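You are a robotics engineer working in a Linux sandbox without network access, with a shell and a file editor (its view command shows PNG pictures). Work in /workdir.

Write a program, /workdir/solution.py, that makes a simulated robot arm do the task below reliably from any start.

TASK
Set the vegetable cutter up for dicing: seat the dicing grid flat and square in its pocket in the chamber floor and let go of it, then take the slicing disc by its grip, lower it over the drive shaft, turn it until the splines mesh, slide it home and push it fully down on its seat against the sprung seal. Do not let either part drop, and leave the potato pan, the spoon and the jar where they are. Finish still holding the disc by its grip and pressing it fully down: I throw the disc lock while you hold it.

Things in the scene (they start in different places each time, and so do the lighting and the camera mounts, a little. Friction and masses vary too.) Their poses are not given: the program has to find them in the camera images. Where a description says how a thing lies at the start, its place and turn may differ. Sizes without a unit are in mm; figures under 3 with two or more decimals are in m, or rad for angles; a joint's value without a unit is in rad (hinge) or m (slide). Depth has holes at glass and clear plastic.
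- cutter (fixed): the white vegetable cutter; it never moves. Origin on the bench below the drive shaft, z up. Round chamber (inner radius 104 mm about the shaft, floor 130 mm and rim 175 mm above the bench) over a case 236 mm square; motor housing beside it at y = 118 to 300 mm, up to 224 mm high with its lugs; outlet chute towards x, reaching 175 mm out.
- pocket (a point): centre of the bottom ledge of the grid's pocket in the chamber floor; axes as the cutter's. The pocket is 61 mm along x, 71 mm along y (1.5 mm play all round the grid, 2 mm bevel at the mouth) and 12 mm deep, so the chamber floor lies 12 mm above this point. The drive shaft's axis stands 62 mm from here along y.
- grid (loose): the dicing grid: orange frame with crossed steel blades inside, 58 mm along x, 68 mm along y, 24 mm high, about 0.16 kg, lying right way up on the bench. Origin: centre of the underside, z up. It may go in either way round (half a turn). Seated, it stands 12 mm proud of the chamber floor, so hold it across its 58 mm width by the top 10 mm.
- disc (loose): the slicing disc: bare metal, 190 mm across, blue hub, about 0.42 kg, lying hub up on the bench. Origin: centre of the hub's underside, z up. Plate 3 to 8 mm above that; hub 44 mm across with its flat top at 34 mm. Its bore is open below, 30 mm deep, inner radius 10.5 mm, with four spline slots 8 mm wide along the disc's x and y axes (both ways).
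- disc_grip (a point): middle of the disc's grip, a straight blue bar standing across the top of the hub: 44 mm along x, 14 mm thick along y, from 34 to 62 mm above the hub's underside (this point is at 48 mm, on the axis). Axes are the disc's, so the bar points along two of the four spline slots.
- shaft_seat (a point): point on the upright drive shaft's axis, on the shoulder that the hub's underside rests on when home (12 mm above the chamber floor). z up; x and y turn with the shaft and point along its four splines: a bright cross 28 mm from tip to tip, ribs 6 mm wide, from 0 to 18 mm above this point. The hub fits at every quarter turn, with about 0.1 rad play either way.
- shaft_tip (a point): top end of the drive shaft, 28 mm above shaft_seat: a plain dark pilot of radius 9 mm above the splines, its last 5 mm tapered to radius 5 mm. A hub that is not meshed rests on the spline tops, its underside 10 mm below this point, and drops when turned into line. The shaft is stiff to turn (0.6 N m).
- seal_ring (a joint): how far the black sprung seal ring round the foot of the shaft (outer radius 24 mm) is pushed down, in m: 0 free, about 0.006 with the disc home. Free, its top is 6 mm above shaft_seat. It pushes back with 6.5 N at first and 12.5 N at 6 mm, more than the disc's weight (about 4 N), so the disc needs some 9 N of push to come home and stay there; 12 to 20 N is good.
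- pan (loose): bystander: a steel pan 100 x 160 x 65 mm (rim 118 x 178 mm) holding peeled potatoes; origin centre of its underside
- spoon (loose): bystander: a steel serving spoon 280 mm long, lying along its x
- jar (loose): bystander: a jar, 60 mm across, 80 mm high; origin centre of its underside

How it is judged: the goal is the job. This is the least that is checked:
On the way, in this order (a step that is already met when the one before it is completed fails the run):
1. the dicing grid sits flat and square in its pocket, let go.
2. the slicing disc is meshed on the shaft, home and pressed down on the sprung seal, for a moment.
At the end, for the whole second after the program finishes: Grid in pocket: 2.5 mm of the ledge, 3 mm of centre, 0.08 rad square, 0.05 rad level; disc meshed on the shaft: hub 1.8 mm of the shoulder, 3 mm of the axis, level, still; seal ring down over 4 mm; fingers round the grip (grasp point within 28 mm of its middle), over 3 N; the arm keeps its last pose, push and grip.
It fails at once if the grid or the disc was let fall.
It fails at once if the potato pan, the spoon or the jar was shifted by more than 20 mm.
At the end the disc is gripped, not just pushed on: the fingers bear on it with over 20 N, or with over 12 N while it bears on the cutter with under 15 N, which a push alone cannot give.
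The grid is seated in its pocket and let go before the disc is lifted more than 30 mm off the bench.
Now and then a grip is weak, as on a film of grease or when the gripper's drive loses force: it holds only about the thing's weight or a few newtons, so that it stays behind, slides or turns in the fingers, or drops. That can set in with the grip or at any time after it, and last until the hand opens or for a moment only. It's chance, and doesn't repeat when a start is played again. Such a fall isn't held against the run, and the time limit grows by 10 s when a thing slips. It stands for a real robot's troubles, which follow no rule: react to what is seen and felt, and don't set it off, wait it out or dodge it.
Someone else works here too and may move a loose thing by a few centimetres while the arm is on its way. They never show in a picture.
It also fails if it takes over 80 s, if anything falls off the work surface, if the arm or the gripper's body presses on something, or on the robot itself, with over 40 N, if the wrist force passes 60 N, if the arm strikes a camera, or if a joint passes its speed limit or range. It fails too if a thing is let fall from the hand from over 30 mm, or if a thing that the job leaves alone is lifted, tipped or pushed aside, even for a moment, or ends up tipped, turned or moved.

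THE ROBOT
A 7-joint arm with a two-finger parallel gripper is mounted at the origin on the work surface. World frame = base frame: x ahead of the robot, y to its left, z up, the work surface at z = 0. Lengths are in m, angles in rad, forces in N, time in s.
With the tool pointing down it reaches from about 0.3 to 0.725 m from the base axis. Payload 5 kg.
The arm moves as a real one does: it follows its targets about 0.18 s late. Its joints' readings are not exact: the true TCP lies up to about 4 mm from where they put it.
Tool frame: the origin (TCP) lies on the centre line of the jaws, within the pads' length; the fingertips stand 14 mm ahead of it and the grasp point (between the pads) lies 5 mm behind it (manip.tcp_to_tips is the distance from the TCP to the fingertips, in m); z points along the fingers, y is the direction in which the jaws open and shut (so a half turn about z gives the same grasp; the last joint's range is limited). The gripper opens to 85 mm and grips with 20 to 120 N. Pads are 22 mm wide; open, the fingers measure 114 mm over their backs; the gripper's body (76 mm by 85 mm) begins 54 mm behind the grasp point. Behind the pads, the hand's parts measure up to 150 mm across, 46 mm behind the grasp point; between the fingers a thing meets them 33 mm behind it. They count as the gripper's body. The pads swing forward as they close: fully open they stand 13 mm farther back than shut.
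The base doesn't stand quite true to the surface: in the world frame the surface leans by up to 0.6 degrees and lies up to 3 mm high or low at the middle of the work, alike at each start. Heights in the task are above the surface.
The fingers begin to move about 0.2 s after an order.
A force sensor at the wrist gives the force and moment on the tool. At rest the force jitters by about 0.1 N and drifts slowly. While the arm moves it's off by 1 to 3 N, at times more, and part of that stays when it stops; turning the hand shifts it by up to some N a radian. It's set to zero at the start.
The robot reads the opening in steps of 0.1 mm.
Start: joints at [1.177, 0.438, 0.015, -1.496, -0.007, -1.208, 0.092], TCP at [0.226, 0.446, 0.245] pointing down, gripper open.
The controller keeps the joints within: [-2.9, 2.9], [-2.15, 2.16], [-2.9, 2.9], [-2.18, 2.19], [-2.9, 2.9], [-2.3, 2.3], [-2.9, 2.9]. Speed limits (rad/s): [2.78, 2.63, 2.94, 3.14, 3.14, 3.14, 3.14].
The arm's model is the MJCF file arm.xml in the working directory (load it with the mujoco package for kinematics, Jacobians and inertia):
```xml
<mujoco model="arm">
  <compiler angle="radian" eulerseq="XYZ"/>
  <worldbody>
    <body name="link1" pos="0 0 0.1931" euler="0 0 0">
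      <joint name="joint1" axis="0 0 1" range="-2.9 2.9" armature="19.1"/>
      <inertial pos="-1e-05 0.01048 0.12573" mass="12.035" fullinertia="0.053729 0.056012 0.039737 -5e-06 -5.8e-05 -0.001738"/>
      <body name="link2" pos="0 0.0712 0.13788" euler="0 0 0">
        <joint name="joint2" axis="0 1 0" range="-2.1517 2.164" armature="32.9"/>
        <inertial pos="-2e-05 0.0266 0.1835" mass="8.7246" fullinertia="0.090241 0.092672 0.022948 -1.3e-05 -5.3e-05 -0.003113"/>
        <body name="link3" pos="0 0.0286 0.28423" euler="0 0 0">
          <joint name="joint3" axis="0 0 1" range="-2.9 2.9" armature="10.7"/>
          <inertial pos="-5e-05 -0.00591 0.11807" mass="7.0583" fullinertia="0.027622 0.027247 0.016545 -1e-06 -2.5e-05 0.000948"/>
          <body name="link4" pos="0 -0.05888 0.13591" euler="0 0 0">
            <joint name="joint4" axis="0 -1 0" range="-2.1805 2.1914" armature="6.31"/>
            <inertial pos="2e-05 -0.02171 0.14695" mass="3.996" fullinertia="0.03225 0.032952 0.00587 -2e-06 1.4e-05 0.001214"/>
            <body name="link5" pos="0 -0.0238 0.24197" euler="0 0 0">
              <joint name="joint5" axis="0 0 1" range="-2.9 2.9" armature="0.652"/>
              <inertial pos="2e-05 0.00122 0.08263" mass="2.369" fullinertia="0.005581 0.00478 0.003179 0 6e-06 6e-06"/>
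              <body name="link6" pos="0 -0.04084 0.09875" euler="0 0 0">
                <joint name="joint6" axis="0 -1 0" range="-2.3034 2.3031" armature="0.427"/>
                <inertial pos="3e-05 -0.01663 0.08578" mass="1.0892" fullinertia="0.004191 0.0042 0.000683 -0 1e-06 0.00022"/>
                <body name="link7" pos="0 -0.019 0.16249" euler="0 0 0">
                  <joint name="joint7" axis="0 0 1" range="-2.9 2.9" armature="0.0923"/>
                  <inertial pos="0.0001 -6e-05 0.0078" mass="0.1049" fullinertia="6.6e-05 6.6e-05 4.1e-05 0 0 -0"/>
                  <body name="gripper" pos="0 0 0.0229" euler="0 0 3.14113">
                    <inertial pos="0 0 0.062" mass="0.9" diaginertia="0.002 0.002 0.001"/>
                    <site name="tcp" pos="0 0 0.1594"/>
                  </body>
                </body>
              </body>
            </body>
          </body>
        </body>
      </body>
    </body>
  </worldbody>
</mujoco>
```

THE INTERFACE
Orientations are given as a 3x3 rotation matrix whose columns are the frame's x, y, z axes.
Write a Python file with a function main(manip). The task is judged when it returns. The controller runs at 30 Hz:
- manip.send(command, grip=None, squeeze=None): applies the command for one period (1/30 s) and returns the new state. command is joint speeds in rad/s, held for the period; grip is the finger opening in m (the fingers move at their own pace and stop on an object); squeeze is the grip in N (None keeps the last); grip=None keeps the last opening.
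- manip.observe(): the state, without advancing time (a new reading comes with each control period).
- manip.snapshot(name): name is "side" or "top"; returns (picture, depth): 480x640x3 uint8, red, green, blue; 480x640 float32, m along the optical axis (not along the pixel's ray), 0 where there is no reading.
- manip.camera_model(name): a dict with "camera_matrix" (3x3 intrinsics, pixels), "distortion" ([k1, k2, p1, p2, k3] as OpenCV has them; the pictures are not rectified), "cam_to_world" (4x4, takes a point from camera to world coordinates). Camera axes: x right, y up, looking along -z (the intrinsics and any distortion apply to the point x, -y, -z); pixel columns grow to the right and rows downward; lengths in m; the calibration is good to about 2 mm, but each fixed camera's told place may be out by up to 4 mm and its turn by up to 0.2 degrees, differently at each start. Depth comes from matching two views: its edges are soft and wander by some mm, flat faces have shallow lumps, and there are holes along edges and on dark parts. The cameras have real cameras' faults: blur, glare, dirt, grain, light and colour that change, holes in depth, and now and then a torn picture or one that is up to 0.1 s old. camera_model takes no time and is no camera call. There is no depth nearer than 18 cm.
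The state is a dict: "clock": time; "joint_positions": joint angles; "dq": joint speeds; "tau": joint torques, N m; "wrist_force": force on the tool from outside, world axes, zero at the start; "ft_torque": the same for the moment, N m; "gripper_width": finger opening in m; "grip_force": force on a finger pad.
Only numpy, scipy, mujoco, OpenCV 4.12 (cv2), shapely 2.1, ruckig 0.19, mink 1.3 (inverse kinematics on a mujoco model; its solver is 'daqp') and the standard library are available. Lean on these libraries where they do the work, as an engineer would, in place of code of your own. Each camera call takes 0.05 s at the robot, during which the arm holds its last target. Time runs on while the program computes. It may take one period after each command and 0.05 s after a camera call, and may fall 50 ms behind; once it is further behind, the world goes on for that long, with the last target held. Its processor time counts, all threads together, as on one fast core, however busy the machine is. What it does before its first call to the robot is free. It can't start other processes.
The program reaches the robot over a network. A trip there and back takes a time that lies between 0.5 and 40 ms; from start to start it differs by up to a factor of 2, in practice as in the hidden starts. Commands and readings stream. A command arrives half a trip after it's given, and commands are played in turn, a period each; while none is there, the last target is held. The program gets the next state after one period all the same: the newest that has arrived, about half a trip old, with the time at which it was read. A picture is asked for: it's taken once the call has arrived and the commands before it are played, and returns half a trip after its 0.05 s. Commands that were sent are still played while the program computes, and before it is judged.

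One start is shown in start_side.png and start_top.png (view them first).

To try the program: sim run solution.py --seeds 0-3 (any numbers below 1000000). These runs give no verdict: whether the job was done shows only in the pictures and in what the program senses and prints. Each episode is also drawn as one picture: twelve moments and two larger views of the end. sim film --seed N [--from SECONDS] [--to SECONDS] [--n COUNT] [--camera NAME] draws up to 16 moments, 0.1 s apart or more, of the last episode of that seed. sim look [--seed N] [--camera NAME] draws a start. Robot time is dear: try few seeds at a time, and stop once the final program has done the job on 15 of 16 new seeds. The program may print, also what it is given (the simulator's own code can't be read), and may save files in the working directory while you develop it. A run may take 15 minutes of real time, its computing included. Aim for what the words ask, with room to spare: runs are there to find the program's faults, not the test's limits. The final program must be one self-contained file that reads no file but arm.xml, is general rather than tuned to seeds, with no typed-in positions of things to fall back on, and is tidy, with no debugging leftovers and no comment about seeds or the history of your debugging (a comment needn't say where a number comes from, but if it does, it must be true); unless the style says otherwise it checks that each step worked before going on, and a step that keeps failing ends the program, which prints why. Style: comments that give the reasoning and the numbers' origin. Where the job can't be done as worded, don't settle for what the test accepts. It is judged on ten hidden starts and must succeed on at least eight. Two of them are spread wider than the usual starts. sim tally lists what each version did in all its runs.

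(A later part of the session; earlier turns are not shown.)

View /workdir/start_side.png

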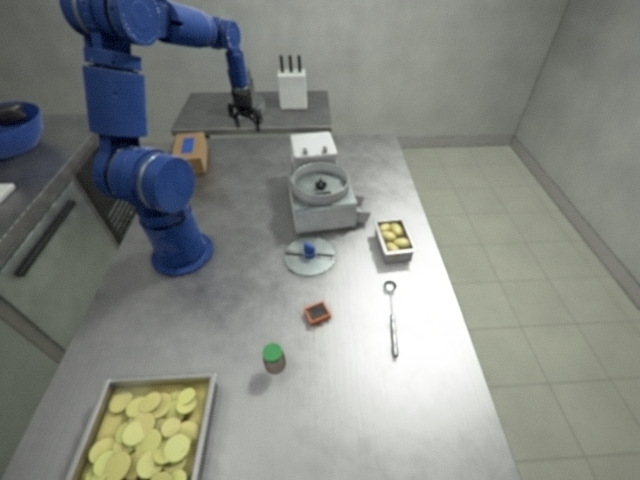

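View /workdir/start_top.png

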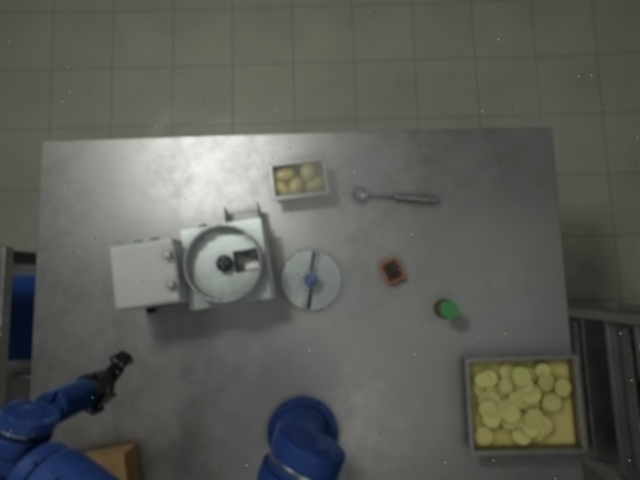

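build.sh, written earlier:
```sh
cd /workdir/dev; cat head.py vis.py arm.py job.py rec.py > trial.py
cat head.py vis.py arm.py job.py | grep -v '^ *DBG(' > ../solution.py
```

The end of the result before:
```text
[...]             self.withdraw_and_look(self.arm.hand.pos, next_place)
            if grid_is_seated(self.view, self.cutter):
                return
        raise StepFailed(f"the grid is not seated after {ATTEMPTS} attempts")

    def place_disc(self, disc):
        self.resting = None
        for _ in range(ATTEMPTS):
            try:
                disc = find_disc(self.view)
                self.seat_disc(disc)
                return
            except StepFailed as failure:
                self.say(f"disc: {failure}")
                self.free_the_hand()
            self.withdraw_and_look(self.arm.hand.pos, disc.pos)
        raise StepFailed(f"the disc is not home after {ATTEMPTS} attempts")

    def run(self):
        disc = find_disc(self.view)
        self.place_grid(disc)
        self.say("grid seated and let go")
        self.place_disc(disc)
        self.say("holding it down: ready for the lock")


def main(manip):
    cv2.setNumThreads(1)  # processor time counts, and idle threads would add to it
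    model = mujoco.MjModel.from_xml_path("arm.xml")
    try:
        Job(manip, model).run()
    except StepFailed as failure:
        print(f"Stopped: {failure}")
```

View /workdir/start_top.png

```bash
cd /workdir && awk 'length>100{print FILENAME": "FNR": "length}' solution.py; sim tally; cat dev/build.sh; cat dev/ed.py; cat dev/rec.py; ls dev data | head -100
```

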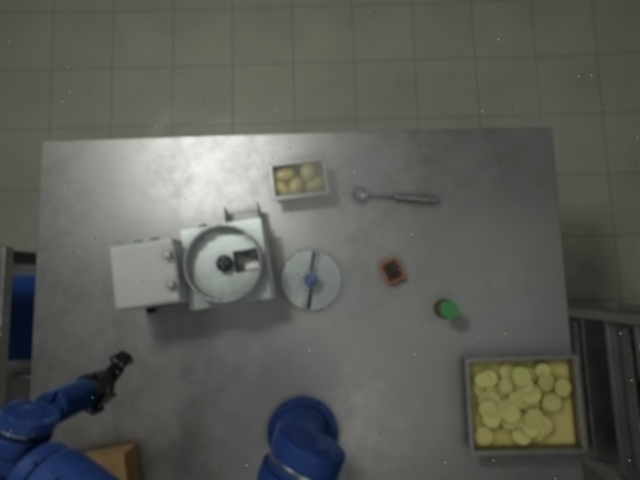

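```text
solution.py: 138: 102
solution.py: 399: 103
solution.py: 459: 102
solution.py: 565: 102
solution.py: 599: 101
solution.py: 886: 101
solution.py: 912: 103
solution.py: 945: 104
solution.py: 965: 101
solution.py: 1075: 104
versions 1-2: 7 runs
version 3, dev/exp1.py: 1 runs, on seeds 0; peak wrist force 37 N, highest fall 0 mm, largest shift of a thing to be left alone 0 mm
version 4, dev/trial.py: 2 runs, on seeds 0-1; peak wrist force 51 N, highest fall 0 mm, largest shift of a thing to be left alone 0 mm
version 5, dev/trial.py: 4 runs, on seeds 1-4; peak wrist force 90 N, highest fall 0 mm, largest shift of a thing to be left alone 0 mm
version 6, dev/e2.py: 1 runs, on seeds 2; peak wrist force 2 N, highest fall 0 mm, largest shift of a thing to be left alone 0 mm
version 7, dev/trial.py: 4 runs, on seeds 1-4; peak wrist force 65 N, highest fall 1 mm, largest shift of a thing to be left alone 0 mm
version 8, dev/trial.py: 6 runs, on seeds 1-3,5-7; peak wrist force 60 N, highest fall 2 mm, largest shift of a thing to be left alone 0 mm
version 9, dev/trial.py: 2 runs, on seeds 2,6; peak wrist force 34 N, highest fall 0 mm, largest shift of a thing to be left alone 0 mm
version 10, dev/trial_drop.py: 4 runs, on seeds 8-11; peak wrist force 19 N, highest fall 4 mm, largest shift of a thing to be left alone 0 mm
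version 11, dev/trial_drop.py: 1 runs, on seeds 11; peak wrist force 61 N, highest fall 4 mm, largest shift of a thing to be left alone 0 mm
version 12, dev/trial.py: 6 runs, on seeds 8-10,12-14; peak wrist force 24 N, highest fall 4 mm, largest shift of a thing to be left alone 0 mm
version 13, dev/trial_drop.py: 1 runs, on seeds 11; peak wrist force 24 N, highest fall 5 mm, largest shift of a thing to be left alone 0 mm
version 14, dev/trial_faults.py: 1 runs, on seeds 14; peak wrist force 23 N, highest fall 0 mm, largest shift of a thing to be left alone 0 mm
The program as it stands hasn't run.
cd /workdir/dev; cat head.py vis.py arm.py job.py rec.py > trial.py
cat head.py vis.py arm.py job.py | grep -v '^ *DBG(' > ../solution.py
def sub(s,a,b):
    assert s.count(a)==1,(s.count(a),a);return s.replace(a,b)
def between(s,a,b,new):
    i=s.index(a);j=s.index(b,i) if b else len(s);return s[:i]+new+s[j:]


# ---- development recorder
import pickle as _pk, os as _os, hashlib as _h
np.set_printoptions(suppress=True, precision=2, linewidth=200)
_T=[0]
def DBG(*a): print('     [%.1f]'%_T[0],*a)
_main=main
class _Rec:
    def __init__(s,m):
        s.m=m; s.tcp_to_tips=m.tcp_to_tips
        cams={n:m.camera_model(n) for n in('top','side')}
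        name=_h.md5(cams['top']['cam_to_world'].tobytes()).hexdigest()[:5]
        print('log',name); s.f=open('/workdir/data/r_%s.pkl'%name,'wb'); s.w('cams',cams)
    def w(s,k,v): _pk.dump((k,v),s.f); s.f.flush()
    def camera_model(s,n): return s.m.camera_model(n)
    def observe(s): return s.m.observe()
    def snapshot(s,n):
        r=s.m.snapshot(n); s.w('shot',(n,_T[0],(cv2.imencode('.jpg',r[0],[1,97,cv2.IMWRITE_JPEG_SAMPLING_FACTOR,cv2.IMWRITE_JPEG_SAMPLING_FACTOR_444])[1],(r[1]*5000).clip(0,65535).astype(np.uint16)))); return r
    def send(s,v,**k):
        r=s.m.send(v,**k); _T[0]=r['clock']; return r
def main(manip):
    rec=_Rec(manip); old=Arm.step
    def step(self,t):
        old(self,t); rec.w('s',dict(self.state,cmd=np.r_[t.pos,t.yaw],hand=np.r_[self.hand.pos,self.hand.yaw],tilt=np.array(self.hand.tilt),F=self.force,qc=self.commanded.q))
    Arm.step=step
    _main(rec)
data:
c0_916.pkl
c1_914.pkl
c2_911.pkl
c3_913.pkl
c4_3506.pkl
c5_3509.pkl
r_2362d.pkl
r_3332f.pkl
r_39486.pkl
r_4b2fc.pkl
r_59c31.pkl
r_62a50.pkl
r_790f6.pkl
r_7cd50.pkl
r_868a6.pkl
r_a0d01.pkl
r_cb219.pkl
r_ce4da.pkl
r_d2fb2.pkl
r_d5a9a.pkl
r_ded43.pkl

dev:
arm.py
build.sh
cap.py
common.py
drop.py
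e2.py
ed.py
exp1.py
exp2.py
head.py
head_old.py
job.py
p1.py
rec.py
rp.py
show.py
stop.py
t10.py
t2.py
t3.py
t4.py
t5.py
t6.py
t7.py
t8.py
t9.py
t_vis.py
trial.py
trial_drop.py
trial_faults.py
v1.py
v2.py
v3.py
vis.py
vis_old.py
```

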